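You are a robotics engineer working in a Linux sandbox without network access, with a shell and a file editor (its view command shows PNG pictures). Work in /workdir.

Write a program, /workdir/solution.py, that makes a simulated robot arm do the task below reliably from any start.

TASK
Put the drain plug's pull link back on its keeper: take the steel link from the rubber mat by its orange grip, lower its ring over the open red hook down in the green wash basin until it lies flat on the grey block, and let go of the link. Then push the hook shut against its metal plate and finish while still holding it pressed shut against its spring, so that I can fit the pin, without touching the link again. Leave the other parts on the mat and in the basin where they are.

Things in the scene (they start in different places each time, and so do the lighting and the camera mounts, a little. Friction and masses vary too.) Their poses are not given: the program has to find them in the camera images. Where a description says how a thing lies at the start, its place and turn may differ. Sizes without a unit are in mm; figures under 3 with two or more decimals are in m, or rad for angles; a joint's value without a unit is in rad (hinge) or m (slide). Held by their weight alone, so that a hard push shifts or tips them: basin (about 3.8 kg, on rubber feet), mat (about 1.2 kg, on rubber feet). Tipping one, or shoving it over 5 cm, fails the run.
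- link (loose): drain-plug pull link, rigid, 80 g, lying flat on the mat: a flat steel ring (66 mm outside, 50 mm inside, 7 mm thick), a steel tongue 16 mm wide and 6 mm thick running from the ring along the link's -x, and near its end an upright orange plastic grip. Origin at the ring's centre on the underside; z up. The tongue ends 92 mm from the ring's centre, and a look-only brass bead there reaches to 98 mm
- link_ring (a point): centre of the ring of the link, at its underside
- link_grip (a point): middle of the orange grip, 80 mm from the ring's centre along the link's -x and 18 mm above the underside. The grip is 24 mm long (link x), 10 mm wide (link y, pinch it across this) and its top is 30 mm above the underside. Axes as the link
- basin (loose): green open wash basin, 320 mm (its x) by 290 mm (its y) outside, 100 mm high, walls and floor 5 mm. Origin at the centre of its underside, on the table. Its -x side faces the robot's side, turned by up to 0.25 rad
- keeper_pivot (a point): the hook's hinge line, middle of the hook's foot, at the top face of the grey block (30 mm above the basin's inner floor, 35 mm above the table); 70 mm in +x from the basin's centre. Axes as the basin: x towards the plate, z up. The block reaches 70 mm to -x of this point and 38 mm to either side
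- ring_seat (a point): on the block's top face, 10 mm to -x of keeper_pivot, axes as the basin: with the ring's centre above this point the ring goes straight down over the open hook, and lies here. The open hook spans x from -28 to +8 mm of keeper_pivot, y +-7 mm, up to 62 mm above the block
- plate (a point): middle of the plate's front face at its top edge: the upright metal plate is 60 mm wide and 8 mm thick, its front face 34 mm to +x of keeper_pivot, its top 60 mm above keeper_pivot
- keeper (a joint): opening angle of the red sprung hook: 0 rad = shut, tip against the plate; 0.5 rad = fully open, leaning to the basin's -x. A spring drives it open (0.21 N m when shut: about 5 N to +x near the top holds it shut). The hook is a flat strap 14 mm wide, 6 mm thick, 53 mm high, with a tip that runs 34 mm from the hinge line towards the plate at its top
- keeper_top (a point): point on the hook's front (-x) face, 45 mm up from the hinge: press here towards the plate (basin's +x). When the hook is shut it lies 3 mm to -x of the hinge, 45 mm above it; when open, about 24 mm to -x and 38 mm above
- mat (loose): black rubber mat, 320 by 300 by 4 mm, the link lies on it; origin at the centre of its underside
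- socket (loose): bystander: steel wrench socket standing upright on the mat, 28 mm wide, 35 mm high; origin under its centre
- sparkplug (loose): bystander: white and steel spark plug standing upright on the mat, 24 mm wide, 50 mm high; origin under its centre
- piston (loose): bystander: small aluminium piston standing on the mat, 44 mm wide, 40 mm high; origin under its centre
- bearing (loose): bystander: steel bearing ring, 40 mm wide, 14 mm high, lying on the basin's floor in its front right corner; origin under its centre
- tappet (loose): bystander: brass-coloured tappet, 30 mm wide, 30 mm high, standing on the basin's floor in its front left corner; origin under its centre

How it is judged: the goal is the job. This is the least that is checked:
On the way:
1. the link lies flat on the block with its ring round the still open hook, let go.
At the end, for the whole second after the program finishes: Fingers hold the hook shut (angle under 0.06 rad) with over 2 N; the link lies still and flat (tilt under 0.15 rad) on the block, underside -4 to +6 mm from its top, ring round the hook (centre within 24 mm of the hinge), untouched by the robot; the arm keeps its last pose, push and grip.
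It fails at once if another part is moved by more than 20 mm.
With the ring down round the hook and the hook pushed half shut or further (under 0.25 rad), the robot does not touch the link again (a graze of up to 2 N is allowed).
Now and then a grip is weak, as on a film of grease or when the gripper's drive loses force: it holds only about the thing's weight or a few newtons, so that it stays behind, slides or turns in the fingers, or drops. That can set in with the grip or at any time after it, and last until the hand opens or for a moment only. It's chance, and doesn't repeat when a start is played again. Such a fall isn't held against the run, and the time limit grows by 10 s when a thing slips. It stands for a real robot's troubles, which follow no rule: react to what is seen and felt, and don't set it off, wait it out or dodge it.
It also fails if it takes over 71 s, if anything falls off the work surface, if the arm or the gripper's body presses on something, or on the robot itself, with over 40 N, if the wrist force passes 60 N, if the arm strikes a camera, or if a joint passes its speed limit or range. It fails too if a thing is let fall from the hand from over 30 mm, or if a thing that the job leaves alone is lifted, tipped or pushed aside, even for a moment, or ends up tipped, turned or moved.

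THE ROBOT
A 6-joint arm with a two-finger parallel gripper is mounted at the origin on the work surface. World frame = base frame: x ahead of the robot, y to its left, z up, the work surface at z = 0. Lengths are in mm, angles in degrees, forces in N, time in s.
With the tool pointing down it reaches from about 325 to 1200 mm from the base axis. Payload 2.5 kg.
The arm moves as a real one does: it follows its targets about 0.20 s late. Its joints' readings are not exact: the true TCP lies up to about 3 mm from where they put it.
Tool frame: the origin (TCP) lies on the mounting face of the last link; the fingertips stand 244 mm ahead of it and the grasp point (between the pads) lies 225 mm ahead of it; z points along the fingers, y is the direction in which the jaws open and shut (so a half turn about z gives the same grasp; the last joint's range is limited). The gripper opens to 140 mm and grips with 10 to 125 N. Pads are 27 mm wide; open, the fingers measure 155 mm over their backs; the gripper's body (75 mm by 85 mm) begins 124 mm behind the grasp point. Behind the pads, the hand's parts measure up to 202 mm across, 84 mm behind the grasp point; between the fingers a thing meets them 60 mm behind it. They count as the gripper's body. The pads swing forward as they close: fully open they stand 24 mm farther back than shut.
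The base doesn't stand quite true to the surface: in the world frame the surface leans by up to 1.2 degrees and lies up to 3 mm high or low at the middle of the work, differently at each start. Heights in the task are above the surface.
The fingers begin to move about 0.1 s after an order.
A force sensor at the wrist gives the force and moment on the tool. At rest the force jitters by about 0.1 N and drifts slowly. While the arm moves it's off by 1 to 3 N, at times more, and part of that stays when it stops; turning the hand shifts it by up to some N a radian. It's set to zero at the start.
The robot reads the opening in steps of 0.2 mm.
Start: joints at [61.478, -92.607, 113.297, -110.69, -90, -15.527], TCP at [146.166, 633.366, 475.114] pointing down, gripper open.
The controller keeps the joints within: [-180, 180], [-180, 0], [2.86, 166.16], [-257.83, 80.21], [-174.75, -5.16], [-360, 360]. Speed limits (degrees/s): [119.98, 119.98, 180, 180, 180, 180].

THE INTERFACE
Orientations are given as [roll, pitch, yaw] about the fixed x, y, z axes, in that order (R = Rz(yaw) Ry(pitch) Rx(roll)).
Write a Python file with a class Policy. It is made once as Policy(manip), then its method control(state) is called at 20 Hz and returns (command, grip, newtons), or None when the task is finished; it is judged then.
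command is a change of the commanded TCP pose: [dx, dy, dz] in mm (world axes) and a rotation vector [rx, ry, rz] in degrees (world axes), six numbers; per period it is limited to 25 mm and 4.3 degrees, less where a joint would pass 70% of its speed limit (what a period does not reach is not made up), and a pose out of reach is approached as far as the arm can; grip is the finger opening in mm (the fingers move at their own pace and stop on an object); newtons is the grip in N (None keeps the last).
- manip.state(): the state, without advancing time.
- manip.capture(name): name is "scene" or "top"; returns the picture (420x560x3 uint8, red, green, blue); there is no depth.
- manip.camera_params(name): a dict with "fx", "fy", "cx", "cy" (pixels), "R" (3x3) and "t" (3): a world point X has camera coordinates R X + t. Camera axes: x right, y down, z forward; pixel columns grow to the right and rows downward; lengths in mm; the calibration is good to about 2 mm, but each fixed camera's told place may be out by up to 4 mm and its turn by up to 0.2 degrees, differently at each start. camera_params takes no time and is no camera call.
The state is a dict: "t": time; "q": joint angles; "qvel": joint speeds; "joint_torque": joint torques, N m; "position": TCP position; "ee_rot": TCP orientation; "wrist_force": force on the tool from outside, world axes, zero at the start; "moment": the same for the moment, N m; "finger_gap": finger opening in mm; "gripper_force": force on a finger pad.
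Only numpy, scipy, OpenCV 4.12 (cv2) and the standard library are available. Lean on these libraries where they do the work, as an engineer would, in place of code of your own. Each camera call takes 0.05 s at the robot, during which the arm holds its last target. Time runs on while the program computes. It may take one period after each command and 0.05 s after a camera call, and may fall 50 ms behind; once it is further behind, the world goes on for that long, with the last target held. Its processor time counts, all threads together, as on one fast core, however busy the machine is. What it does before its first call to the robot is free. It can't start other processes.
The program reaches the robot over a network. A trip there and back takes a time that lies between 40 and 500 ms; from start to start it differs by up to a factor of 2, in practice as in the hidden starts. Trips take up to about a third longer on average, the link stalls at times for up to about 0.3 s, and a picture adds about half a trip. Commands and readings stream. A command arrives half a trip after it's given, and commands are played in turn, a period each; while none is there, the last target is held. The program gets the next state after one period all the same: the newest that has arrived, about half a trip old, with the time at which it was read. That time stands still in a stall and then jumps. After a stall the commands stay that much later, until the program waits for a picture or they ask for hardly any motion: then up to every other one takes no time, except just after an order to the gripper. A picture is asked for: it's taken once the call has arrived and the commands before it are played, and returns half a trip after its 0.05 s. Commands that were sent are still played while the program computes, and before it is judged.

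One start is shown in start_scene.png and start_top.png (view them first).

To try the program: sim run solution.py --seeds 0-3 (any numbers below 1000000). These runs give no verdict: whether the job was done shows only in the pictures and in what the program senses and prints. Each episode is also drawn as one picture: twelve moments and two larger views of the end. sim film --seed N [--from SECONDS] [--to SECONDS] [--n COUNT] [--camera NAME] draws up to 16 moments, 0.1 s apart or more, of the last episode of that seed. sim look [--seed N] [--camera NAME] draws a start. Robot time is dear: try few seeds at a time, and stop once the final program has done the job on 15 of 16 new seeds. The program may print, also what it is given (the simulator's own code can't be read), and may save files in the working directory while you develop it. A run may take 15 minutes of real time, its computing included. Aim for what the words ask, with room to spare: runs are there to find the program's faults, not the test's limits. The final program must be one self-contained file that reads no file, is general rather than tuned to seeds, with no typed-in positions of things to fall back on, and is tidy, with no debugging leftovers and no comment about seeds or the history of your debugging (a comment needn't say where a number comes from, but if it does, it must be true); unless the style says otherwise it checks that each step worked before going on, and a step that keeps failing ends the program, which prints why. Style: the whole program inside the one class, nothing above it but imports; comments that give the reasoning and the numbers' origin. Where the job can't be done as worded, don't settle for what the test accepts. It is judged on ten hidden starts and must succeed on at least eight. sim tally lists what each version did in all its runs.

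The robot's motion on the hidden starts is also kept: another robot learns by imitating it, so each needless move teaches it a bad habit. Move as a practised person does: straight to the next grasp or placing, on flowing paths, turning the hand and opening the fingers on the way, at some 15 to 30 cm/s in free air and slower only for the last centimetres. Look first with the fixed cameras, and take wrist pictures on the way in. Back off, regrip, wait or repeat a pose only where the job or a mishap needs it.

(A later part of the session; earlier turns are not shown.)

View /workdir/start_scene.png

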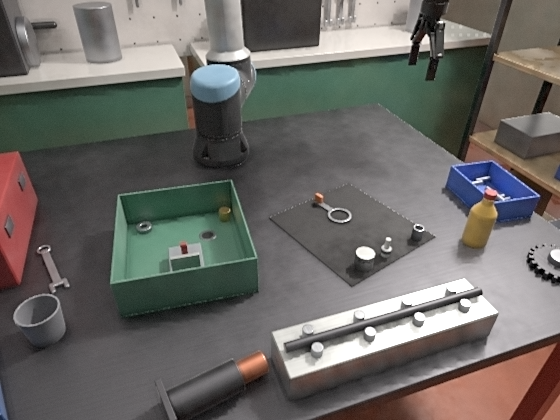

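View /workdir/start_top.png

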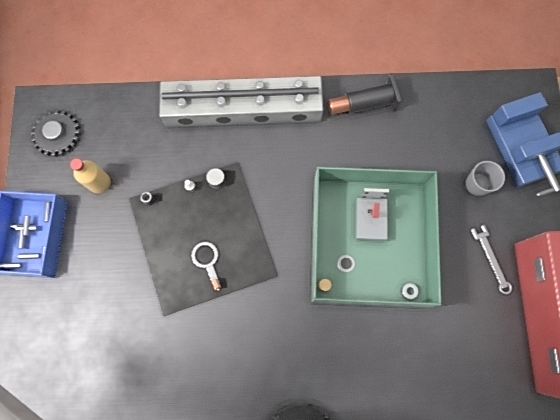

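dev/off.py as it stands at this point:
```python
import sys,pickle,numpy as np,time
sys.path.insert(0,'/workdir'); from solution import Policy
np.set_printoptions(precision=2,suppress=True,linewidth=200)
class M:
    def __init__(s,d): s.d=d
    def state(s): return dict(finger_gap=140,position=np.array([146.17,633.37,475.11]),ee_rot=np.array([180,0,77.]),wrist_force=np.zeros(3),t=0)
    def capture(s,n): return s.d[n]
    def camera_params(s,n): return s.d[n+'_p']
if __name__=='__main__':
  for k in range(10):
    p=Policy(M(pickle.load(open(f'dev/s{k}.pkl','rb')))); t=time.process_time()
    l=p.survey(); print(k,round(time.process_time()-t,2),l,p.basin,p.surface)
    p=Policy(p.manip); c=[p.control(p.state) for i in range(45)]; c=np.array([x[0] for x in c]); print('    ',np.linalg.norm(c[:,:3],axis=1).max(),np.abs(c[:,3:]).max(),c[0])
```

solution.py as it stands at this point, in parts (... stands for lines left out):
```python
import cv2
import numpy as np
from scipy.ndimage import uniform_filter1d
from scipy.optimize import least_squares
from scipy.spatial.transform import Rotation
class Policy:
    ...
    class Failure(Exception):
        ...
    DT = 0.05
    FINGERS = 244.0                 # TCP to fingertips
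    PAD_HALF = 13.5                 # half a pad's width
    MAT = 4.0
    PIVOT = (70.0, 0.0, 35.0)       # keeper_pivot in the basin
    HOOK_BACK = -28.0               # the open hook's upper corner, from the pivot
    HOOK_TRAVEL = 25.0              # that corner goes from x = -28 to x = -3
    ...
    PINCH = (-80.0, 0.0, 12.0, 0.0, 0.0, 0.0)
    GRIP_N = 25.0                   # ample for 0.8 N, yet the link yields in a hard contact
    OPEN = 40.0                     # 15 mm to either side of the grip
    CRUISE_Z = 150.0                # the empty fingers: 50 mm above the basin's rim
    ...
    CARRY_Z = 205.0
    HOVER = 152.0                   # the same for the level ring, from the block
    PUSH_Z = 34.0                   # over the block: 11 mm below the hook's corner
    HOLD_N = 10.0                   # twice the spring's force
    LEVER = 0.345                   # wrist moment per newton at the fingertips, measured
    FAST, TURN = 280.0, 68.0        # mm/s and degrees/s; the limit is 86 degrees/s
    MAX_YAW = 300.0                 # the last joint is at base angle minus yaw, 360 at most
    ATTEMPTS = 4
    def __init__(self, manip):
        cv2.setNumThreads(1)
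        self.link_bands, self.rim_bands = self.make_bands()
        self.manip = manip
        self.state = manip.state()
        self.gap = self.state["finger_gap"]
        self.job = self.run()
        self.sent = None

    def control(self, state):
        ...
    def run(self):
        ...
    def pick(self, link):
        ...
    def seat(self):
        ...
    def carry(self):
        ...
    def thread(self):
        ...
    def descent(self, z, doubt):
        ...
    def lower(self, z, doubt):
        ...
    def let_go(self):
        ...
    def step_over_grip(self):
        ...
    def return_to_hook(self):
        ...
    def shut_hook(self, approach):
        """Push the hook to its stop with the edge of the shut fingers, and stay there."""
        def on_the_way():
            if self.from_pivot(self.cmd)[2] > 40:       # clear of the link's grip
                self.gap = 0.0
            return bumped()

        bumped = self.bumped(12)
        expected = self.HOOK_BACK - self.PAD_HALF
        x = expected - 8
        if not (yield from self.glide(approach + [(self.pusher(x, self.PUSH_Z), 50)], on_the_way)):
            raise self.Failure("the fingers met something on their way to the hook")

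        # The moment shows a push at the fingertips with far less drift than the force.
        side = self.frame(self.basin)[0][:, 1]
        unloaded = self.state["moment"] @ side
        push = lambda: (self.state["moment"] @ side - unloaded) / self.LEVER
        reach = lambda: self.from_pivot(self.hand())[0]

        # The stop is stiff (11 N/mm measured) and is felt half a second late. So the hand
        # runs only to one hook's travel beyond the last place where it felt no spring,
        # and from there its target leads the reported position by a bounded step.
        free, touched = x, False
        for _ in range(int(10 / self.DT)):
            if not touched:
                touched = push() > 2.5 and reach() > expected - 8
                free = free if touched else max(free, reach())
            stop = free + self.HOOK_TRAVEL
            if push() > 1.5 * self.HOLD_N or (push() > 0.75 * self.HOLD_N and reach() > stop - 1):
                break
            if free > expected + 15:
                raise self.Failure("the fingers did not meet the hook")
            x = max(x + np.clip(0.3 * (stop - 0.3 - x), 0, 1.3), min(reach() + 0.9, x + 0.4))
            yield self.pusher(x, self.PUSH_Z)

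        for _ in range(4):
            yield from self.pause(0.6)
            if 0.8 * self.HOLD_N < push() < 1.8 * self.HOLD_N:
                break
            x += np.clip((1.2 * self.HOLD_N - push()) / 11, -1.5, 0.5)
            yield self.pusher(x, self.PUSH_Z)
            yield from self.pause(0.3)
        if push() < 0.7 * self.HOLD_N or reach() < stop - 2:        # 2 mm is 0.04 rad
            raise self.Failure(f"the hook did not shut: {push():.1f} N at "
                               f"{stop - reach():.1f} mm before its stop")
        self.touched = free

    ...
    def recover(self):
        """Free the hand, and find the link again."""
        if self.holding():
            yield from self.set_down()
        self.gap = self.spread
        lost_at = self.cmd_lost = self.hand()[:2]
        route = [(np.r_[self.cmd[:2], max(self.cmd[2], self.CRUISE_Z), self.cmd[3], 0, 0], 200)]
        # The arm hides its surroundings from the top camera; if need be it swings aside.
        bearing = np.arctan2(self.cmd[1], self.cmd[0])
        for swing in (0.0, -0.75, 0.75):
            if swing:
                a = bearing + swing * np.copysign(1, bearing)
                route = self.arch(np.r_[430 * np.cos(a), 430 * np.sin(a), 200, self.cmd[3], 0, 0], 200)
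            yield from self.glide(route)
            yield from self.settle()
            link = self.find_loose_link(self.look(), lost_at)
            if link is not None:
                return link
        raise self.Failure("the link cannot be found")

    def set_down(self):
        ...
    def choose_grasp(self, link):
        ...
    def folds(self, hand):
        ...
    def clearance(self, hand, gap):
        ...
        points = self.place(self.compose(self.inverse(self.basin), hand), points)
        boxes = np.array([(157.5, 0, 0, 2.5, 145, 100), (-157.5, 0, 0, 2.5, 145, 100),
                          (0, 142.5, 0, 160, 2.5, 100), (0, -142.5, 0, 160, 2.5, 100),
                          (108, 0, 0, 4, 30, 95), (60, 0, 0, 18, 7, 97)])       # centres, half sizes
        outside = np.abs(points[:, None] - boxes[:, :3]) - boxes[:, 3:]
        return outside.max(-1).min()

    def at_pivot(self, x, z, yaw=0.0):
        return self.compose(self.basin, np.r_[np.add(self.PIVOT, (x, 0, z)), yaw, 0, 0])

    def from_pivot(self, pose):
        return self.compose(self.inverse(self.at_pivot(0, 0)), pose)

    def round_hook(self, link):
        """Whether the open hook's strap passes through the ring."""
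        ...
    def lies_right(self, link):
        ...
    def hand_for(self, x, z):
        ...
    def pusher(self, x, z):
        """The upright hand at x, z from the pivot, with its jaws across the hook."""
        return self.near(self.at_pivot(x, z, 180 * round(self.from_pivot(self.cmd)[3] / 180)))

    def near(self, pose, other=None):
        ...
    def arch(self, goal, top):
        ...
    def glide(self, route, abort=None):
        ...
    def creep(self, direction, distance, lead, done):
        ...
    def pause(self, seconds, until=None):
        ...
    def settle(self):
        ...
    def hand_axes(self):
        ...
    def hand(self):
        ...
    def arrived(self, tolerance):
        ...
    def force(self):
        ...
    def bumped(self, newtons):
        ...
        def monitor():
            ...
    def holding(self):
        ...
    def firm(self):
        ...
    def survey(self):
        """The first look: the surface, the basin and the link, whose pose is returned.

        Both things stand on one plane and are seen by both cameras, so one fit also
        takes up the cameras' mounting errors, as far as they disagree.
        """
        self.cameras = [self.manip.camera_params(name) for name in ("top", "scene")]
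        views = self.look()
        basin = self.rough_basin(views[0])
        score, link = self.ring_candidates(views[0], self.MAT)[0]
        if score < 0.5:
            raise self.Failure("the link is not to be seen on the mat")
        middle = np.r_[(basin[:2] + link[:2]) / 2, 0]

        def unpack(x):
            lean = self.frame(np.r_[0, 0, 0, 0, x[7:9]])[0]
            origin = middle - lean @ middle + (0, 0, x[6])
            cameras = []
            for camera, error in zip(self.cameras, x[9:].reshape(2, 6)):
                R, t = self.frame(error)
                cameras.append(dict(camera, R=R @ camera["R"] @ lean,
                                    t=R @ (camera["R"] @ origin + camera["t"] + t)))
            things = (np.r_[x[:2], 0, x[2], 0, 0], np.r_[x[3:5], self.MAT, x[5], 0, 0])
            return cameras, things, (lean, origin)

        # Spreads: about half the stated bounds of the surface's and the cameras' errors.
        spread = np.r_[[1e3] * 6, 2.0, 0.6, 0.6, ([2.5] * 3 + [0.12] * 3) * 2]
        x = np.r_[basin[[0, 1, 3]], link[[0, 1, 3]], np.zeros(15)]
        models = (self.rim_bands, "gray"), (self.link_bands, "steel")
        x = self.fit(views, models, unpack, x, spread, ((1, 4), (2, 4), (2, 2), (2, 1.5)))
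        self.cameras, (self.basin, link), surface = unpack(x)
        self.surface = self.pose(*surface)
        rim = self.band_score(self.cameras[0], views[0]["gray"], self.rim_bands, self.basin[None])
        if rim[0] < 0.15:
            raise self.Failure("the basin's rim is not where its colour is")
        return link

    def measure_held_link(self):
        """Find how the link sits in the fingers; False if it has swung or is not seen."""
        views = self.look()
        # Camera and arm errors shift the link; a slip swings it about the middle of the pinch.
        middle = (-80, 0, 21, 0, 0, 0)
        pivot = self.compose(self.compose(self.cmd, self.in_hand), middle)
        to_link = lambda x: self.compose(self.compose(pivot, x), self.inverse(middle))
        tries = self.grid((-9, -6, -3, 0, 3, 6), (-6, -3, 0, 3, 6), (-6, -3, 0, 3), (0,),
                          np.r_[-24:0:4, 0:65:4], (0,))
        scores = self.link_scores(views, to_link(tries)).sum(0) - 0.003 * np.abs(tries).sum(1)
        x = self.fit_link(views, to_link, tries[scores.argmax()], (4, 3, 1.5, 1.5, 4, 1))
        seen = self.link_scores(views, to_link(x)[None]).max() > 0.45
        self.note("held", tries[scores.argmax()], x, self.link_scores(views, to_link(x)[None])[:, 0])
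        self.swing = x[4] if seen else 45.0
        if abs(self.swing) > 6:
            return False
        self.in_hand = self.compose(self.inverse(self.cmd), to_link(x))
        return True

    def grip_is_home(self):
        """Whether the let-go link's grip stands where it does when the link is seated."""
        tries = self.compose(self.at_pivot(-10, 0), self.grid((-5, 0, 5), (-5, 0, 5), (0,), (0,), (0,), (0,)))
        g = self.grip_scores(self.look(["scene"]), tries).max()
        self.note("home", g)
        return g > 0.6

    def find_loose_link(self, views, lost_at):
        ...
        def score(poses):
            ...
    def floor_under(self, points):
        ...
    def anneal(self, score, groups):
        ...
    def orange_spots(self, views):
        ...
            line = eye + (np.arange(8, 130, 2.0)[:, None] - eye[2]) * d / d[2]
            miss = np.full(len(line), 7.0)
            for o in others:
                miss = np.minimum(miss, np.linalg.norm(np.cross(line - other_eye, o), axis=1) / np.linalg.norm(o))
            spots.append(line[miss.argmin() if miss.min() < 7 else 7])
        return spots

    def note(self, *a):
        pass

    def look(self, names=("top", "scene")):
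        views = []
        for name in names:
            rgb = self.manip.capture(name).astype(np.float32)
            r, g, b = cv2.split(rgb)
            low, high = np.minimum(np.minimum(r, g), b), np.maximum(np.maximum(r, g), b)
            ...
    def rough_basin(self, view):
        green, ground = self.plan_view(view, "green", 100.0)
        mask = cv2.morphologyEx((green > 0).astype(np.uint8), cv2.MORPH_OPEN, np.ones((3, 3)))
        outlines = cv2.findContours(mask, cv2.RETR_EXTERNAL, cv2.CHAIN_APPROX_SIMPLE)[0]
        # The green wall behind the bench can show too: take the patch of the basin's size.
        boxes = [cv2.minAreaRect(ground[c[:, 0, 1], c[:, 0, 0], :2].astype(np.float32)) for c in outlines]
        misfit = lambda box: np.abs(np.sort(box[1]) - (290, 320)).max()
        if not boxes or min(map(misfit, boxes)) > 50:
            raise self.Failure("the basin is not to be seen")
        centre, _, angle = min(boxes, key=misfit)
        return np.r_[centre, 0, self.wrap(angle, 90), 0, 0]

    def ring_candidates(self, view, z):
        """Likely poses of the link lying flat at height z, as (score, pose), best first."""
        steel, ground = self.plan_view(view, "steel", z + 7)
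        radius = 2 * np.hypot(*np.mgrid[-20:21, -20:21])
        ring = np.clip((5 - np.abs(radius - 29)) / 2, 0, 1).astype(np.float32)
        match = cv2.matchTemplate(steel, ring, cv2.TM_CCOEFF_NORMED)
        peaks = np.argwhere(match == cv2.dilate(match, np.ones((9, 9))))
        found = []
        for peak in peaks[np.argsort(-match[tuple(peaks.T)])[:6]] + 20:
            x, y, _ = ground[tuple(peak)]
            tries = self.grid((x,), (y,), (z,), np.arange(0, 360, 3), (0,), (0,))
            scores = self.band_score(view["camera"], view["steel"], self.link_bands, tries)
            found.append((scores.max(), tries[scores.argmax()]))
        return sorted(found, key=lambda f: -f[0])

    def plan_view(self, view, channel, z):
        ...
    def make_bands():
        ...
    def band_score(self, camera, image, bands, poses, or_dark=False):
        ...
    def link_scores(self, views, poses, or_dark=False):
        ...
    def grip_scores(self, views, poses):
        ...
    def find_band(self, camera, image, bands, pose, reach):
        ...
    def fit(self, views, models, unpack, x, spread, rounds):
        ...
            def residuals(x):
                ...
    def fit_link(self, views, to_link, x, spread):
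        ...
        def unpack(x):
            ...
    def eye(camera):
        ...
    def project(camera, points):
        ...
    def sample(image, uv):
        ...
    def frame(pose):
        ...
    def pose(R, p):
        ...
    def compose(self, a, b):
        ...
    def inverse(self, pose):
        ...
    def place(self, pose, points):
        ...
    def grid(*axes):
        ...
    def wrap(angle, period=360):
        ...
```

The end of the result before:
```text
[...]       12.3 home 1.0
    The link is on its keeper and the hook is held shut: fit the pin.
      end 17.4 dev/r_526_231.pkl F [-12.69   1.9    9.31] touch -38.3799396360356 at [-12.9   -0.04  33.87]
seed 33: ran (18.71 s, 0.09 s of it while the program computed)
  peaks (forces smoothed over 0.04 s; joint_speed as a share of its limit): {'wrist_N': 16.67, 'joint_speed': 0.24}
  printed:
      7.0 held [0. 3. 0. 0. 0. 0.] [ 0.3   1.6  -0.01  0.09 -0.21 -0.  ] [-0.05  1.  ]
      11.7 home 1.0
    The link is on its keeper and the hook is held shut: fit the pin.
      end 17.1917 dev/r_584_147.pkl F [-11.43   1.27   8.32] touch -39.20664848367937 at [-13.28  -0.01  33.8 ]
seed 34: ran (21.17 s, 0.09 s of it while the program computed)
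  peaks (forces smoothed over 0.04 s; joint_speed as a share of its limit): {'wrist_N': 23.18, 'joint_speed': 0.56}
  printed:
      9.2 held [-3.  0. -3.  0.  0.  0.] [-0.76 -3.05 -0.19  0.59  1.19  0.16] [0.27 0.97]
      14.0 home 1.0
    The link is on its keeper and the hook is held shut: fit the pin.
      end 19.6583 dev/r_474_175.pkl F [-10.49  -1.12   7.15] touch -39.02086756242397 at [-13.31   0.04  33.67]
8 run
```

```bash
cd /workdir; python3 - <<'E'
s=open('solution.py').read()
def rep(a,b):
    global s
    assert a in s,a
    s=s.replace(a,b)
import re
s=re.sub(r'^ *self\.note\(.*\n','',s,flags=re.M)
rep("    def note(self, *a):\n        pass\n\n","")
rep("        self.touched = free\n","")
rep("lost_at = self.cmd_lost = ","lost_at = ")
rep('''        g = self.grip_scores(self.look(["scene"]), tries).max()
        return g > 0.6''','''        return self.grip_scores(self.look(["scene"]), tries).max() > 0.5''')
rep('''        self.gap = self.state["finger_gap"]
        self.job = self.run()
        self.sent = None
''','''        self.gap = self.state["finger_gap"]         # the ordered opening
        self.spread = self.OPEN                     # the opening that the present grasp has room for
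        self.cameras = self.surface = self.basin = None     # from the first look
        self.home = self.lay = None                 # the link's first and latest lying poses
        self.in_hand, self.swing = None, 0.0        # the link's pose in the hand; its droop
        self.sideways = 0.0                         # the hand's error across the hook
        self.cmd = self.sent = None                 # the ordered pose; the same for the TCP
        self.job = self.run()
''')
rep('''    def at_pivot(self, x, z, yaw=0.0):
        return self.compose(self.basin, np.r_[np.add(self.PIVOT, (x, 0, z)), yaw, 0, 0])
''','''    def at_pivot(self, x, z, y=0.0, yaw=0.0):
        return self.compose(self.basin, np.r_[np.add(self.PIVOT, (x, y, z)), yaw, 0, 0])
''')
rep("        return self.near(self.at_pivot(x, z, 180 * round(self.from_pivot(self.cmd)[3] / 180)))","        yaw = 180 * round(self.from_pivot(self.cmd)[3] / 180)\n        return self.near(self.at_pivot(x, z, -self.sideways, yaw))")
rep('''        self.in_hand = self.compose(self.inverse(self.cmd), to_link(x))
        return True''','''        self.in_hand = self.compose(self.inverse(self.cmd), to_link(x))
        # The jaws centre the grip, so its place across the hook is also the fingers'.
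        self.sideways = self.from_pivot(self.compose(pivot, x))[1] - self.from_pivot(self.cmd)[1]
        return True''')
rep("[2] > 40:       # clear","[2] > 38:       # clear")
rep('''        return np.r_[centre, 0, self.wrap(angle, 90), 0, 0]
''','''        # The outline takes in an outer wall too, so the rim is sought around it.
        shifts = np.arange(-12, 13, 2)
        tries = np.r_[centre, 0, self.wrap(angle, 90), 0, 0] + self.grid(shifts, shifts, (0,), (-2, -1, 0, 1, 2), (0,), (0,))
        return tries[self.band_score(view["camera"], view["gray"], self.rim_bands, tries).argmax()]
''')
rep('''self.link_bands, tries)
            found''','''self.link_bands, tries)
            scores += 0.1 * self.grip_scores([view], tries)[0]      # only a hint: glare bleaches it
            found''')
rep("((1, 4), (2, 4), (2, 2), (2, 1.5))","((1, 3), (2, 5), (2, 3), (2, 1.5))")
rep('''        _, side, _''','') if '_, side, _' in s else None
open('solution.py','w').write(s)
E
for s in $(seq 24 119); do p=$(sim look --seed $s --camera top | awk '{print $2}'); mv $p dev/look/top_$s.png; done
cat > dev/off4.py <<'E'
import sys,glob,cv2; sys.path.insert(0,'dev'); from off import *
cam=pickle.load(open('dev/s9.pkl','rb'))['top_p']; tiles=[];out=[]
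for s in range(120):
    im=cv2.imread(f'dev/look/top_{s}.png')[...,::-1].copy()
    p=Policy(M(dict(top=im))); p.cameras=[cam,cam]; v=p.look(['top'])[0]
    b=p.rough_basin(v); c=p.ring_candidates(v,4); l=c[0][1]
    g=p.compose(l,p.PINCH)
    out.append((s,c[0][0],c[1][0],p.band_score(cam,v['gray'],p.rim_bands,b[None])[0],np.hypot(*g[:2]),*b[:2],b[3]))
    q=p.project(cam,p.place(l,np.array([[-30.,0,0],[-80,0,30]])))
    t=cv2.resize(cv2.getRectSubPix(im,(75,75),tuple(q[0]))[...,::-1],None,fx=2,fy=2); cv2.circle(t,tuple(((q[1]-q[0]+37.5)*2).astype(int)),9,(255,0,0),1); tiles.append(t)
out=np.array(out); print(out.min(0),out.max(0),np.sort(out[:,3])[:8],sep='\n')
cv2.imwrite('dev/z.png',np.vstack([np.hstack(tiles[i:i+12]) for i in range(0,120,12)]))
E
export OMP_NUM_THREADS=1; python3 dev/off4.py; python3 dev/off.py | grep -v '^  '
```

View /workdir/dev/z.png

```bash
cd /workdir; sed -n 1,420p solution.py
```

```text
[   0.      1.      0.22    0.2   425.3   380.47 -292.97  -20.56]
[119.     1.1    0.58   0.91 737.78 629.11 344.35  20.56]
[0.2  0.26 0.28 0.3  0.32 0.32 0.33 0.33]
0 0.12 [ 515.19 -207.43    4.    160.06    0.      0.  ] [556.64 154.16   0.   -13.98   0.     0.  ] [ 0.   -0.    2.37  0.    0.05  0.9 ]
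1 0.12 [433.69 239.49   4.   184.74   0.     0.  ] [ 493.33 -248.8     0.     12.88    0.      0.  ] [ 0.05 -0.    6.4  -0.    0.82 -0.01]
2 0.11 [ 593.09 -188.86    4.    295.56    0.      0.  ] [538.98 285.55   0.   -11.85   0.     0.  ] [ 0.    0.01 -1.43  0.   -0.14  0.87]
3 0.11 [607.74 248.53   4.    69.19   0.     0.  ] [ 592.41 -168.85    0.      2.43    0.      0.  ] [  0.08   0.   -11.2   -0.    -0.96  -0.01]
4 0.12 [ 406.84 -119.62    4.     88.07    0.      0.  ] [487.93 316.99   0.   -12.14   0.     0.  ] [ 0.03  0.    6.08  0.    0.59 -0.18]
5 0.11 [501.8  210.73   4.   356.7    0.     0.  ] [ 564.55 -183.49    0.     -6.25    0.      0.  ] [-0.    0.   -0.64  0.    0.01  0.76]
6 0.11 [ 467.71 -173.2     4.    196.16    0.      0.  ] [477.04 294.15   0.    -3.58   0.     0.  ] [0.03 0.   5.99 0.   0.7  0.38]
7 0.11 [600.31 103.89   4.   102.53   0.     0.  ] [ 509.77 -251.97    0.     -7.83    0.      0.  ] [ 0.01 -0.01 -4.11 -0.   -0.51  0.8 ]
8 0.12 [ 412.27 -296.49    4.    326.86    0.      0.  ] [426.87 191.86   0.     8.16   0.     0.  ] [ 0.01 -0.    1.82  0.    0.32  0.04]
9 0.11 [571.26 284.38   4.    94.71   0.     0.  ] [ 491.86 -264.47    0.      7.86    0.      0.  ] [ 0.02  0.    4.11  0.    0.49 -0.29]
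```

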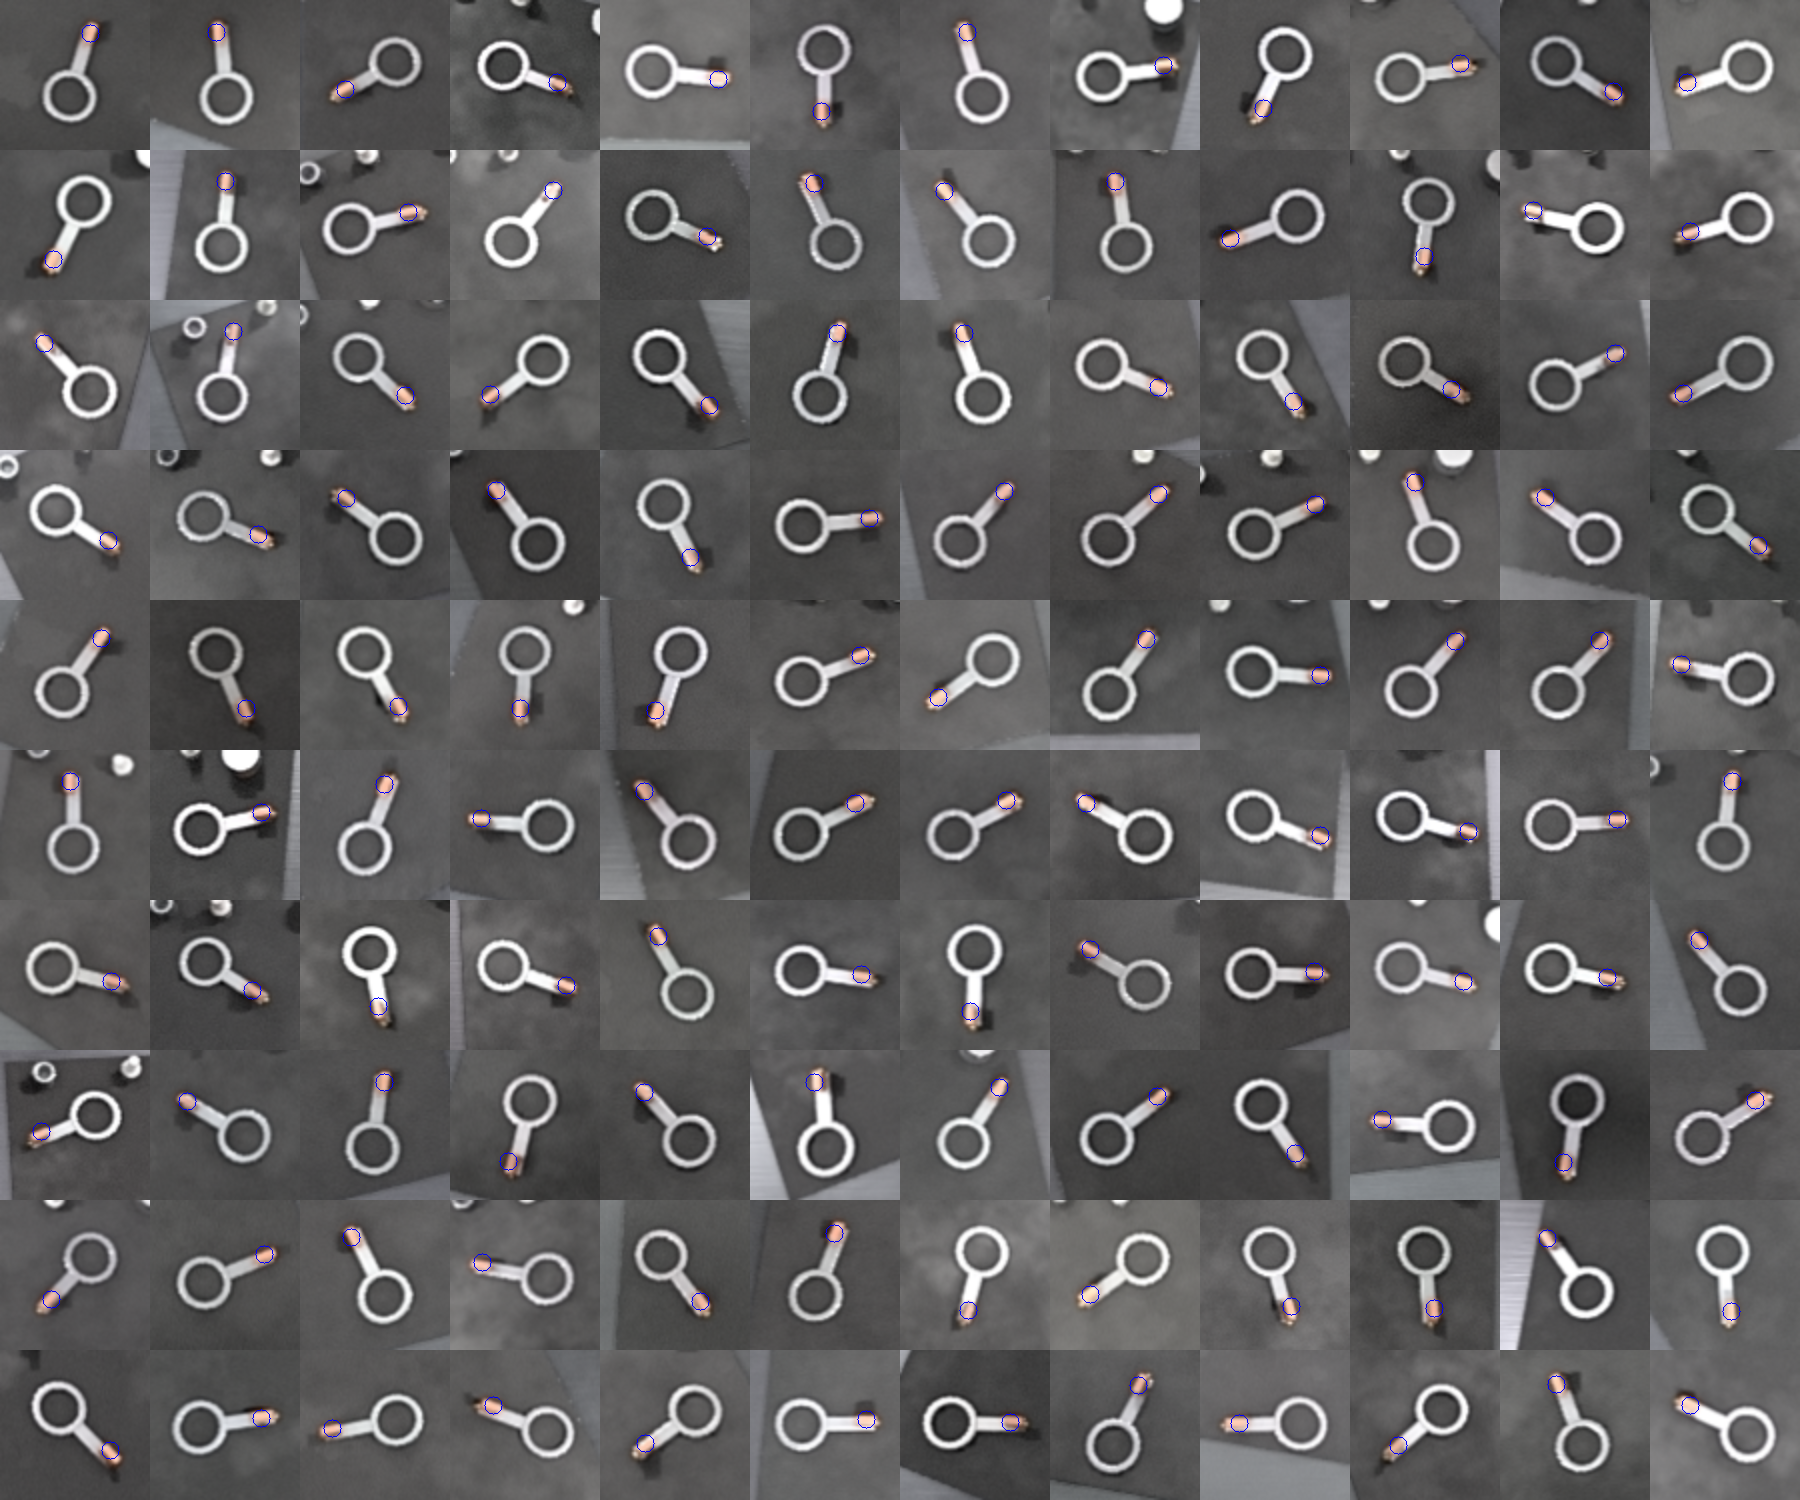

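```text
import cv2
import numpy as np
from scipy.ndimage import uniform_filter1d
from scipy.optimize import least_squares
from scipy.spatial.transform import Rotation


class Policy:
    """Hang the pull link on its keeper, then hold the keeper shut.

    Everything is worked out in the surface frame (z = 0 on the leaning work
    surface), which the first look measures. A pose is six numbers, [x, y, z,
    yaw, pitch, roll] in mm and degrees. The hand's pose is that of the point
    between its fingertips, with z pointing up the fingers and y across the jaws.
    The job is a generator that yields one hand pose per control period.
    """

    class Failure(Exception):
        """A step cannot be completed; the message says why."""

    # From the task's description.
    DT = 0.05
    FINGERS = 244.0                 # TCP to fingertips
    PAD_HALF = 13.5                 # half a pad's width
    MAT = 4.0
    PIVOT = (70.0, 0.0, 35.0)       # keeper_pivot in the basin
    HOOK_BACK = -28.0               # the open hook's upper corner, from the pivot
    HOOK_TRAVEL = 25.0              # that corner goes from x = -28 to x = -3

    # Fingertips in the link: 18 mm of the grip between the pads, and 6 mm clear
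    # of the tongue, which covers the height errors of cameras and arm.
    PINCH = (-80.0, 0.0, 12.0, 0.0, 0.0, 0.0)
    GRIP_N = 25.0                   # ample for 0.8 N, yet the link yields in a hard contact
    OPEN = 40.0                     # 15 mm to either side of the grip
    CRUISE_Z = 150.0                # the empty fingers: 50 mm above the basin's rim
    # A slipping link swings until its tongue meets the fingertips, and its ring then
    # hangs some 90 mm below them: it must still clear the rim (100) and the hook (97).
    CARRY_Z = 205.0
    HOVER = 152.0                   # the same for the level ring, from the block
    PUSH_Z = 34.0                   # over the block: 11 mm below the hook's corner
    HOLD_N = 10.0                   # twice the spring's force
    LEVER = 0.345                   # wrist moment per newton at the fingertips, measured
    FAST, TURN = 280.0, 68.0        # mm/s and degrees/s; the limit is 86 degrees/s
    MAX_YAW = 300.0                 # the last joint is at base angle minus yaw, 360 at most
    ATTEMPTS = 4

    def __init__(self, manip):
        cv2.setNumThreads(1)
        self.link_bands, self.rim_bands = self.make_bands()
        self.manip = manip
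        self.state = manip.state()
        self.gap = self.state["finger_gap"]         # the ordered opening
        self.spread = self.OPEN                     # the opening that the present grasp has room for
        self.cameras = self.surface = self.basin = None     # from the first look
        self.home = self.lay = None                 # the link's first and latest lying poses
        self.in_hand, self.swing = None, 0.0        # the link's pose in the hand; its droop
        self.sideways = 0.0                         # the hand's error across the hook
        self.cmd = self.sent = None                 # the ordered pose; the same for the TCP
        self.job = self.run()

    def control(self, state):
        self.state = state
        try:
            self.cmd = np.array(next(self.job), float)
        except StopIteration:
            return None
        except self.Failure as why:
            print("Stopped:", why)
            return None
        R, p = self.frame(self.compose(self.surface, self.cmd))
        tcp = p + self.FINGERS * R[:, 2]
        last_R, last_tcp = self.sent
        self.sent = R, tcp
        turn = Rotation.from_matrix(R @ last_R.T).as_rotvec(degrees=True)
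        return np.r_[tcp - last_tcp, turn], self.gap, self.GRIP_N

    # ------------------------------------------------------------------ the job

    def run(self):
        link = self.home = self.survey()
        self.sent = self.hand_axes(), self.state["position"]
        self.cmd = self.hand()
        for _ in range(self.ATTEMPTS):
            if (yield from self.pick(link)) and (yield from self.seat()):
                yield from self.shut_hook(self.step_over_grip())
                break
            link = yield from self.recover()
            if self.lies_right(link):
                yield from self.shut_hook(self.return_to_hook())
                break
        else:
            raise self.Failure(f"the link was not seated in {self.ATTEMPTS} attempts")
        print("The link is on its keeper and the hook is held shut: fit the pin.")

    def pick(self, link):
        """Go to the link and pinch its grip; True if the fingers closed on it."""
        self.lay, self.swing = link, 0.0
        grasp, self.in_hand, self.spread = self.choose_grasp(link)
        self.gap = self.spread
        above = self.near(self.compose(grasp, (0, 0, 25, 0, 0, 0)), grasp)
        route = self.arch(above, self.CRUISE_Z) + [(grasp, 70)]
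        if not (yield from self.glide(route, self.bumped(12))):
            print("The hand met something on its way to the link.")
            return False
        yield from self.pause(0.1)      # the arm lags 0.1 s more than the fingers
        self.gap = 0.0
        yield from self.pause(1.5, self.firm)
        if not self.firm():
            print("The fingers have no firm hold of the grip.")
            yield from self.let_go()
        return self.firm()

    def seat(self):
        """Bring the ring over the hook, lower it and let go; True if it lies right."""
        if self.round_hook(self.lay):
            # Regripped on the hook: turn it level about the hook, rather than lift it off.
            start = self.from_pivot(self.lay)
            z = max(start[2] + 4, 14)
            poses = self.compose(self.at_pivot(0, 0), np.linspace(start + (0, 0, 4, 0, 0, 0), (-12, 0, z, 0, 0, 0), 6))
            route = [(self.near(self.compose(pose, self.inverse(self.in_hand))), 80) for pose in poses]
            yield from self.glide(route, self.bumped(10))
            yield from self.settle()
            yield from self.lower(z, 5)
        elif not ((yield from self.carry()) and (yield from self.thread())):
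            return False
        yield from self.let_go()
        if not self.grip_is_home():
            print("The link is not seen on its seat.")
            return False
        return True

    def carry(self):
        # A grip that weakens at the lift is given up while the link has no way to fall.
        start, bumped = self.cmd, self.bumped(15)
        lifting = lambda: np.linalg.norm((self.hand() - start)[:3]) < 10
        mishap = lambda: bumped() or not (self.firm() if lifting() else self.holding())
        if not (yield from self.glide(self.arch(self.hand_for(-8, self.HOVER), self.CARRY_Z), mishap)):
            print("The link slipped or caught on its way.")
            return False
        return True

    def thread(self):
        """Look at the held ring above the hook, line it up and lower it onto the block."""
        for _ in range(2):
            yield from self.settle()
            if not (self.holding() and self.measure_held_link()):
                print("The link has left its place in the fingers.")
                return False
            if (yield from self.lower(80, 2.5)):
                return True
            if not self.holding():
                return False
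            if not (yield from self.glide([(self.hand_for(-8, self.HOVER), 80)], self.bumped(10))):
                # Snagged under the hook's tip, so the ring is on the hook: leave it there.
                yield from self.glide([(self.hand_for(-10, 15), 50)], self.bumped(10))
                return True
        return False

    def descent(self, z, doubt):
        """The ring's route from z above the block to `doubt` above it."""
        # Passing the hook's tip (z 63 to 50), the ring has 9 mm to both tip and plate
        # at x = -8; passing the hook's corner (z 45) it has more room at x = -13.
        heights, offsets = (14, 42, 53), (-10, -13, -8)
        route = [(self.hand_for(np.interp(h, heights, offsets), h), 150 if h == z else 60)
                 for h in [z] + [h for h in heights[::-1] if h < z]]
        return route + [(self.hand_for(-10, doubt), 35)]

    def lower(self, z, doubt):
        """Down until the link touches the block; `doubt` is the height's likely error."""
        start, bumped, was_firm = self.force(), self.bumped(6), self.firm()
        # Once the ring is round the hook, a weak grip only lets it sink onto the block.
        above_hook = lambda: self.from_pivot(self.compose(self.cmd, self.in_hand))[2] > 58
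        mishap = lambda: bumped() or not self.holding() or (was_firm and above_hook() and not self.firm())
        if not (yield from self.glide(self.descent(z, doubt), mishap)):
            print("The link caught or slipped on its way down.")
            # Within 20 mm of the block the ring is on the hook, and best left there.
            return self.holding() and self.from_pivot(self.compose(self.hand(), self.in_hand))[2] < 20
        touching = lambda: (self.force() - start)[2] > 3 or not self.holding()
        yield from self.creep(np.array([0, 0, -1.0]), 2 * doubt + 2.5, 1.5, touching)
        return self.holding()

    def let_go(self):
        self.gap = self.spread
        yield from self.pause(2.0, lambda: self.state["finger_gap"] > 20)

    def step_over_grip(self):
        """From astride the link's grip (30 mm high) to the gap between it and the hook."""
        x = self.from_pivot(self.cmd)[0]
        return [(self.pusher(x + 3, 36), 110), (self.pusher(x + 14, 46), 110),
                (self.pusher(-58, 42), 90)]

    def return_to_hook(self):
        self.gap = 0.0
        return self.arch(self.pusher(-53, 75), self.CRUISE_Z) + [(self.pusher(-53, 42), 90)]

    def shut_hook(self, approach):
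        """Push the hook to its stop with the edge of the shut fingers, and stay there."""
        def on_the_way():
            if self.from_pivot(self.cmd)[2] > 38:       # clear of the link's grip
                self.gap = 0.0
            return bumped()

        bumped = self.bumped(12)
        expected = self.HOOK_BACK - self.PAD_HALF
        x = expected - 8
        if not (yield from self.glide(approach + [(self.pusher(x, self.PUSH_Z), 50)], on_the_way)):
            raise self.Failure("the fingers met something on their way to the hook")

        # The moment shows a push at the fingertips with far less drift than the force.
        side = self.frame(self.basin)[0][:, 1]
        unloaded = self.state["moment"] @ side
        push = lambda: (self.state["moment"] @ side - unloaded) / self.LEVER
        reach = lambda: self.from_pivot(self.hand())[0]

        # The stop is stiff (11 N/mm measured) and is felt half a second late. So the hand
        # runs only to one hook's travel beyond the last place where it felt no spring,
        # and from there its target leads the reported position by a bounded step.
        free, touched = x, False
        for _ in range(int(10 / self.DT)):
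            if not touched:
                touched = push() > 2.5 and reach() > expected - 8
                free = free if touched else max(free, reach())
            stop = free + self.HOOK_TRAVEL
            if push() > 1.5 * self.HOLD_N or (push() > 0.75 * self.HOLD_N and reach() > stop - 1):
                break
            if free > expected + 15:
                raise self.Failure("the fingers did not meet the hook")
            x = max(x + np.clip(0.3 * (stop - 0.3 - x), 0, 1.3), min(reach() + 0.9, x + 0.4))
            yield self.pusher(x, self.PUSH_Z)

        for _ in range(4):
            yield from self.pause(0.6)
            if 0.8 * self.HOLD_N < push() < 1.8 * self.HOLD_N:
                break
            x += np.clip((1.2 * self.HOLD_N - push()) / 11, -1.5, 0.5)
            yield self.pusher(x, self.PUSH_Z)
            yield from self.pause(0.3)
        if push() < 0.7 * self.HOLD_N or reach() < stop - 2:        # 2 mm is 0.04 rad
            raise self.Failure(f"the hook did not shut: {push():.1f} N at "
                               f"{stop - reach():.1f} mm before its stop")

    # ------------------------------------------------------------------ mishaps

    def recover(self):
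        """Free the hand, and find the link again."""
        if self.holding():
            yield from self.set_down()
        self.gap = self.spread
        lost_at = self.hand()[:2]
        route = [(np.r_[self.cmd[:2], max(self.cmd[2], self.CRUISE_Z), self.cmd[3], 0, 0], 200)]
        # The arm hides its surroundings from the top camera; if need be it swings aside.
        bearing = np.arctan2(self.cmd[1], self.cmd[0])
        for swing in (0.0, -0.75, 0.75):
            if swing:
                a = bearing + swing * np.copysign(1, bearing)
                route = self.arch(np.r_[430 * np.cos(a), 430 * np.sin(a), 200, self.cmd[3], 0, 0], 200)
            yield from self.glide(route)
            yield from self.settle()
            link = self.find_loose_link(self.look(), lost_at)
            if link is not None:
                return link
        raise self.Failure("the link cannot be found")

    def set_down(self):
        """Lay a badly held link down to grip it afresh: where it was just lifted, or
        else on its first place on the mat, which is known to be free."""
        just_lifted = np.linalg.norm((self.hand() - self.compose(self.lay, self.PINCH))[:2]) < 25
        spot = self.lay if just_lifted else self.home
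        flat = self.near(self.compose(spot, self.inverse(self.in_hand)))
        flat[2] += 8        # the link may have slid down in the fingers
        if self.folds(flat):
            flat[4:] = 0
        if abs(flat[3]) > self.MAX_YAW:
            flat[3] = self.wrap(flat[3])
        # A hanging ring touches first, with its front edge. The hand then follows an arc
        # about that edge, drawing back a little so that the edge cannot dig in.
        lever = 33 - self.PINCH[0]
        rise = np.arcsin(np.clip((self.cmd[2] - flat[2]) / lever, 0, 1))
        angles = np.linspace(min(np.radians(max(self.swing, 0) + 20), rise), 0, 8)
        ahead = self.frame(spot)[0][:, 0]
        arc = [(flat + np.r_[(lever * (1 - np.cos(a)) + 5 * a) * ahead + (0, 0, lever * np.sin(a)), 0, 0, 0], 60)
               for a in angles]
        lost = lambda: not self.holding()
        if not just_lifted:
            if not (yield from self.glide(self.arch(arc[0][0], self.CARRY_Z), lost)):
                return
        bumped = self.bumped(25)
        yield from self.glide(arc, lambda: lost() or bumped())
        yield from self.settle()
        yield from self.let_go()

    # ------------------------------------------------------------------ planning

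    def choose_grasp(self, link):
        """The hand's pose on the grip, the link's pose in the hand, and the opening.

        Upright and with the least turning if possible; near the basin's walls or the
        keeper, where a dropped link may lie, the hand leans and opens less.
        """
        options = []
        upright = self.compose(self.inverse(link), np.r_[link[:4], 0, 0])[4:]
        for gap, shift, roll, pitch, flip in self.grid((self.OPEN, 24), (0, 8), (0, -10, 10, -20, 20),
                                                       (0, -10, 10, -20, 20), (0, 180)):
            pitch, roll = (pitch, roll) + np.clip(upright, -20, 20) * (-1 if flip else 1)
            # A leaning pad's corner dips towards the tongue, so it grips higher.
            pinch = np.add(self.PINCH, (shift, 0, abs(pitch) / 4, flip, pitch, 0))
            # The pads keep a lean along the link, but square up one across it as they close.
            grasp = self.near(self.compose(link, pinch + (0, 0, 0, 0, 0, roll)))
            final = grasp[3] + self.wrap(self.basin[3] - link[3])
            lean = np.hypot(*grasp[4:])
            if (max(abs(grasp[3]), abs(final)) > self.MAX_YAW or max(lean, abs(pitch), abs(roll)) > 25
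                    or self.folds(grasp) or self.folds(self.compose(self.at_pivot(-10, 0), pinch))):
                continue
            room = self.clearance(grasp, gap)
            cost = (abs(grasp[3] - self.cmd[3]) / 10 + lean + (abs(pitch) + abs(roll)) / 2
                    + self.OPEN - gap + shift + 20 * max(6 - room, 0))
            if room > 0:
                options.append((cost, grasp, self.inverse(pinch), gap))
            if cost < 9.1:      # upright, clear, and within a quarter turn
                break
        if not options:
            raise self.Failure("the link lies where the fingers cannot get at its grip")
        return min(options, key=lambda option: option[0])[1:]

    def folds(self, hand):
        """Whether the hand's lean takes the wrist, 360 mm up, too near the arm's base."""
        wrist = self.compose(hand, (0, 0, 360, 0, 0, 0))
        return np.hypot(*hand[4:]) > 3 and np.linalg.norm(wrist[:2]) < 350

    def clearance(self, hand, gap):
        """The least distance from the hand to the basin's walls, the plate and the hook."""
        up = np.arange(0, 150, 5.0)
        half_x = np.interp(up, (60, 70, 135, 143), (self.PAD_HALF, 20, 20, 40))
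        half_y = gap / 2 + np.interp(up, (0, 45, 65, 105, 143), (8, 12, 26, 50, 50))
        points = np.vstack([np.c_[a * half_x, b * half_y, up] for a, b in self.grid((-1, 0, 1), (-1, -0.5, 0.5, 1))])
        points = self.place(self.compose(self.inverse(self.basin), hand), points)
        boxes = np.array([(157.5, 0, 0, 2.5, 145, 100), (-157.5, 0, 0, 2.5, 145, 100),
                          (0, 142.5, 0, 160, 2.5, 100), (0, -142.5, 0, 160, 2.5, 100),
                          (108, 0, 0, 4, 30, 95), (60, 0, 0, 18, 7, 97)])       # centres, half sizes
        outside = np.abs(points[:, None] - boxes[:, :3]) - boxes[:, 3:]
        return outside.max(-1).min()

    def at_pivot(self, x, z, y=0.0, yaw=0.0):
        return self.compose(self.basin, np.r_[np.add(self.PIVOT, (x, y, z)), yaw, 0, 0])

    def from_pivot(self, pose):
        return self.compose(self.inverse(self.at_pivot(0, 0)), pose)

    def round_hook(self, link):
        """Whether the open hook's strap passes through the ring."""
        strap = self.place(self.at_pivot(0, 0), np.linspace((2, 0, -4), (-25, 0, 46), 26))
        x, y, z = self.place(self.inverse(link), strap).T
        return bool(np.any((np.hypot(x, y) < 25) & (np.abs(z - 3.5) < 3)))

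    def lies_right(self, link):
        x, y, z, yaw, pitch, roll = self.from_pivot(link)
        return np.hypot(x, y) < 22 and abs(z) < 4 and abs(yaw) < 30 and np.hypot(pitch, roll) < 5

    def hand_for(self, x, z):
        """The hand's pose that holds the link level with its ring at x, z from the pivot."""
        return self.near(self.compose(self.at_pivot(x, z), self.inverse(self.in_hand)))

    def pusher(self, x, z):
        """The upright hand at x, z from the pivot, with its jaws across the hook."""
        yaw = 180 * round(self.from_pivot(self.cmd)[3] / 180)
        return self.near(self.at_pivot(x, z, -self.sideways, yaw))

    def near(self, pose, other=None):
        """The same pose with its yaw counted from another's, by default the hand's."""
        yaw = (self.cmd if other is None else other)[3]
        return np.r_[pose[:3], yaw + self.wrap(pose[3] - yaw), pose[4:]]

    def arch(self, goal, top):
        """A route up to the height `top`, across and down, with rounded corners."""
        start = self.cmd
        span = max(np.linalg.norm(goal[:2] - start[:2]), 1e-3)
        if span < 40:       # a regrip: nothing lies between
            top = min(top, max(start[2], goal[2]))
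        a, b = np.array([0, max(start[2], top)]), np.array([1, max(goal[2], top)])
        bend = min(0.5, 110 / span) * (b - a)
        t = np.linspace(0, 1, 9)[:, None]
        bezier = lambda p, q, r: (1 - t) ** 2 * p + 2 * t * (1 - t) * q + t ** 2 * r
        u, z = np.vstack([(0, start[2]), bezier(np.array([0, max(start[2], top - 70)]), a, a + bend),
                          (1 - t) * (a + bend) + t * (b - bend),
                          bezier(b - bend, b, np.array([1, max(goal[2], top - 70)])), (1, goal[2])]).T

        # Straight across, bowed out only if it would pass inside the arm's reach (325 mm).
        p, q = complex(*start[:2]), complex(*goal[:2])
        line, bow = p + u * (q - p), p * (q / p) ** u
        for share in np.linspace(0, 1, 11):
            xy = line + share * (bow - line)
            if np.abs(xy).min() > min(370, abs(p) - 3, abs(q) - 3):
                break

        # The hand turns only near the top, where a held ring swings clear of the rim.
        turning = np.r_[0, np.cumsum(np.hypot(np.diff(u) * span, np.diff(z)) * (z[1:] > top - 25)
                                     * (z[:-1] > top - 25) + 1e-6)]
        angles = start[3:] + (turning / turning[-1])[:, None] * (goal[3:] - start[3:])
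        return [(pose, self.FAST) for pose in np.c_[xy.real, xy.imag, z, angles]]

    # ------------------------------------------------------------------ moving

    def glide(self, route, abort=None):
        """Pass through (pose, speed) pairs without stopping; False if aborted."""
        poses = np.array([self.cmd] + [p for p, _ in route])
        steps = np.diff(poses, axis=0)
        spans = np.maximum(np.linalg.norm(steps[:, :3], axis=1) / [v for _, v in route],
                           np.linalg.norm(steps[:, 3:], axis=1) / self.TURN)
        times = np.r_[0, np.cumsum(spans + 1e-6)]
        # A running mean over 0.35 s ramps the speed and rounds the corners.
        ticks = np.arange(-2, times[-1] / self.DT + 4) * self.DT
        path = np.array([np.interp(ticks, times, c) for c in poses.T]).T
        for pose in uniform_filter1d(path, 7, axis=0, mode="nearest"):
            step = pose - self.cmd
            yield pose
            if abort and abort():
                yield self.cmd + step / 2
                return False
        return True
```

```bash
cd /workdir; python3 - <<'E'
s=open('solution.py').read()
def between(a,b,new):
    global s
    i=s.index(a); j=s.index(b,i); s=s[:i]+new+s[j:]
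def rep(a,b):
    global s
    assert a in s,a
    s=s.replace(a,b)
between("        self.gap = 0.0\n        yield from self.pause(1.5, self.firm)","    def carry",'''        for _ in range(2):
            self.gap = 0.0
            yield from self.pause(1.5, lambda: self.state["finger_gap"] < 10.5)
            yield from self.pause(0.2, self.firm)
            if self.firm():
                return True
            print("The fingers have no firm hold of the grip.")
            missed = not self.holding()
            yield from self.let_go()
            if missed:
                break
        return False

    def seat(self):
        """Bring the ring over the hook, lower it and let go; True if it surely lies right."""
        self.landed = False
        if self.round_hook(self.lay):
            yield from self.straighten()
        elif not ((yield from self.carry()) and (yield from self.thread())):
            return False
        yield from self.let_go()
        if self.landed and self.grip_is_home():
            return True
        print("The link was not both felt and seen on its seat; taking a better look.")
        return False

    def straighten(self):
        """Turn a link that was regripped on the hook level, without lifting it off."""
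        start = self.from_pivot(self.lay) + (0, 0, 4, 0, 0, 0)
        z = max(start[2], 14)
        links = self.compose(self.at_pivot(0, 0), np.linspace(start, (-12, 0, z, 0, 0, 0), 6))
        hands = self.compose(links, self.inverse(self.in_hand))
        yield from self.glide([(self.near(hand), 80) for hand in hands], self.bumped(10))
        yield from self.settle()
        yield from self.lower(z, 5)

''')
rep('''            print("The link slipped or caught on its way.")
''','''            print("The link slipped or caught on its way.")
            self.swing = 25.0       # unseen, so allow for a droop
''')
rep('''        # A grip that weakens at the lift''','''        """Lift the link and bring it above the hook; True if it is still in the fingers."""
        # A grip that weakens at the lift''')
rep('''"""Look at the held ring above the hook, line it up and lower it onto the block."""''','''"""Look at the held ring, line it up and lower it; True if it is down on the hook."""''')
between('''        above_hook = lambda''','''    def let_go''','''        height = lambda hand: self.from_pivot(self.compose(hand, self.in_hand))[2]
        weakened = lambda: was_firm and not self.firm() and height(self.cmd) > 58
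        mishap = lambda: bumped() or weakened() or not self.holding()
        if not (yield from self.glide(self.descent(z, doubt), mishap)):
            print("The link caught or slipped on its way down.")
            # Within 20 mm of the block the ring is on the hook, and best left there.
            return self.holding() and height(self.hand()) < 20
        touching = lambda: (self.force() - start)[2] > 3
        yield from self.sink(2 * doubt + 2.5, lambda: touching() or not self.holding())
        self.landed = touching() and height(self.hand()) < doubt + 3
        return self.holding()

''')
between("    def creep","    def pause",'''    def sink(self, depth, done):
        """Creep down until done(). The target never leads the last reported position
        by more than 1.5 mm, which bounds the overshoot whatever the delay."""
        origin, gone, lead = self.cmd, 0.0, 1.5
        for _ in range(int(5 / self.DT)):
            reached = origin[2] - self.hand()[2]
            if done() or reached > depth - lead:
                return
            gone = np.clip(reached + lead, gone, gone + 0.4)
            yield origin - (0, 0, gone, 0, 0, 0)

''')
rep('''        self.sideways = 0.0   ''','''        self.landed = False                         # the link was felt to reach the block
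        self.sideways = 0.0   ''')
rep('''            if not touched:
''','''            if not touched:
                if reach() < expected - 9:      # still arriving
                    unloaded = self.state["moment"] @ side
''')
rep('''    # From the task's description.
    DT = 0.05
''','''    # From the task's description.
    DT = 0.05                       # control period
''')
rep("    MAT = 4.0\n","    MAT = 4.0                       # its thickness\n")
rep('''    HOVER = 152.0                   # the same for the level ring, from the block''','''    HOVER = 152.0                   # ring above the block, with the fingertips at about 200''')
rep("    ATTEMPTS = 4\n","    ATTEMPTS = 4                    # a regrip costs about 13 s of the 71\n")
rep('''        self.spread = self.OPEN                     # the opening that the present grasp has room for''','''        self.spread = self.OPEN                     # the opening that the grasp has room for''')
rep('''        tries = np.r_[centre, 0, self.wrap(angle, 90), 0, 0] + self.grid(shifts, shifts, (0,), (-2, -1, 0, 1, 2), (0,), (0,))
''','''        tries = self.grid(shifts, shifts, (0,), (-2, -1, 0, 1, 2), (0,), (0,))
        tries += np.r_[centre, 0, self.wrap(angle, 90), 0, 0]
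''')
open('solution.py','w').write(s)
E
cat > dev/f4.py <<'E'
    done=False;on=False
    def fault(self,r):
        cmd,gap,N=r
        if not self.done and gap==0 and 'lower' in self.tag():
            if not self.on and self.from_pivot(self.cmd)[2]<np.random.default_rng(int(self.basin[0]*10)).uniform(45,85): self.on=True; print('  FAULT',self.state['t'],self.from_pivot(self.cmd))
            if self.on: gap=9.93
        elif self.on: self.done=True
        return cmd,gap,N
    def grip_is_home(self):
        self.n+=1; r=super().grip_is_home(); print('  home',r); return r and self.n>1
    def find_loose_link(self,v,l):
        self.pics[-1]['lost']=l
        r=super().find_loose_link(v,l); self.n=2
        print('  loose',None if r is None else (self.from_pivot(r),self.link_scores(v,r[None],True).T,self.grip_scores(v,r[None]).T)); return r
E
rm dev/q_* dev/r_*; python3 dev/mk.py dev/f4.py; sim run dev/dbg.py --seeds 35-38 | grep -v drawn
```

```text
seed 35: ran (25.27 s, 0.78 s of it while the program computed)
  peaks (forces smoothed over 0.04 s; joint_speed as a share of its limit): {'wrist_N': 15.0, 'joint_speed': 0.43}
  printed:
      FAULT 9.2 [-88.59  -0.29  55.42 179.36   0.18   0.27]
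      home True
    The link was not both felt and seen on its seat; taking a better look.
      loose None
      loose (array([-9.72, -0.39, -0.39,  0.02, -0.07,  0.04]), array([[0.79, 0.34]], dtype=float32), array([[1.  , 0.67]]))
    The link is on its keeper and the hook is held shut: fit the pin.
      end 23.7667 dev/r_538_212.pkl F [-11.88  -1.77   8.27] touch None at [-12.55  -0.3   33.93]
seed 36: ran (25.27 s, 0.42 s of it while the program computed)
  peaks (forces smoothed over 0.04 s; joint_speed as a share of its limit): {'wrist_N': 16.7, 'joint_speed': 0.38}
  printed:
      FAULT 9.9917 [-86.79  -0.4   81.72   1.22  -0.63   0.12]
    The link was not both felt and seen on its seat; taking a better look.
      loose (array([-9.56,  0.23, -0.8 ,  1.22,  2.16,  3.79]), array([[0.51, 0.31]], dtype=float32), array([[0., 1.]]))
    The link is on its keeper and the hook is held shut: fit the pin.
      end 23.6417 dev/r_522_288.pkl F [-11.24   0.2    7.97] touch None at [-12.97  -0.4   33.77]
seed 37: ran (28.09 s, 0.78 s of it while the program computed)
  peaks (forces smoothed over 0.04 s; joint_speed as a share of its limit): {'wrist_N': 14.13, 'joint_speed': 0.27}
  printed:
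      FAULT 9.45 [-89.66  -3.58  43.94  -0.01   0.67  -0.16]
    The link was not both felt and seen on its seat; taking a better look.
      loose None
      loose (array([-9.93, -0.25, -1.14, -0.75, -0.09, -0.  ]), array([[ 0.66, -0.06]], dtype=float32), array([[1., 1.]]))
    The link is on its keeper and the hook is held shut: fit the pin.
      end 26.5417 dev/r_590_193.pkl F [-11.27   0.06   7.84] touch None at [-15.57  -3.59  33.85]
seed 38: ran (31.46 s, 0.82 s of it while the program computed)
  peaks (forces smoothed over 0.04 s; joint_speed as a share of its limit): {'wrist_N': 24.22, 'joint_speed': 0.37}
  printed:
      FAULT 11.6 [ -93.97   -1.32   52.53 -179.96    1.3    -0.26]
    The link was not both felt and seen on its seat; taking a better look.
      loose None
      loose (array([-10.67,   0.79,  -0.59,   1.35,   0.24,   0.16]), array([[0.87, 0.1 ]], dtype=float32), array([[1., 1.]]))
    The link is on its keeper and the hook is held shut: fit the pin.
      end 29.7917 dev/r_539_160.pkl F [-10.29  -0.69   7.03] touch None at [-15.75  -1.31  33.69]
4 run
```

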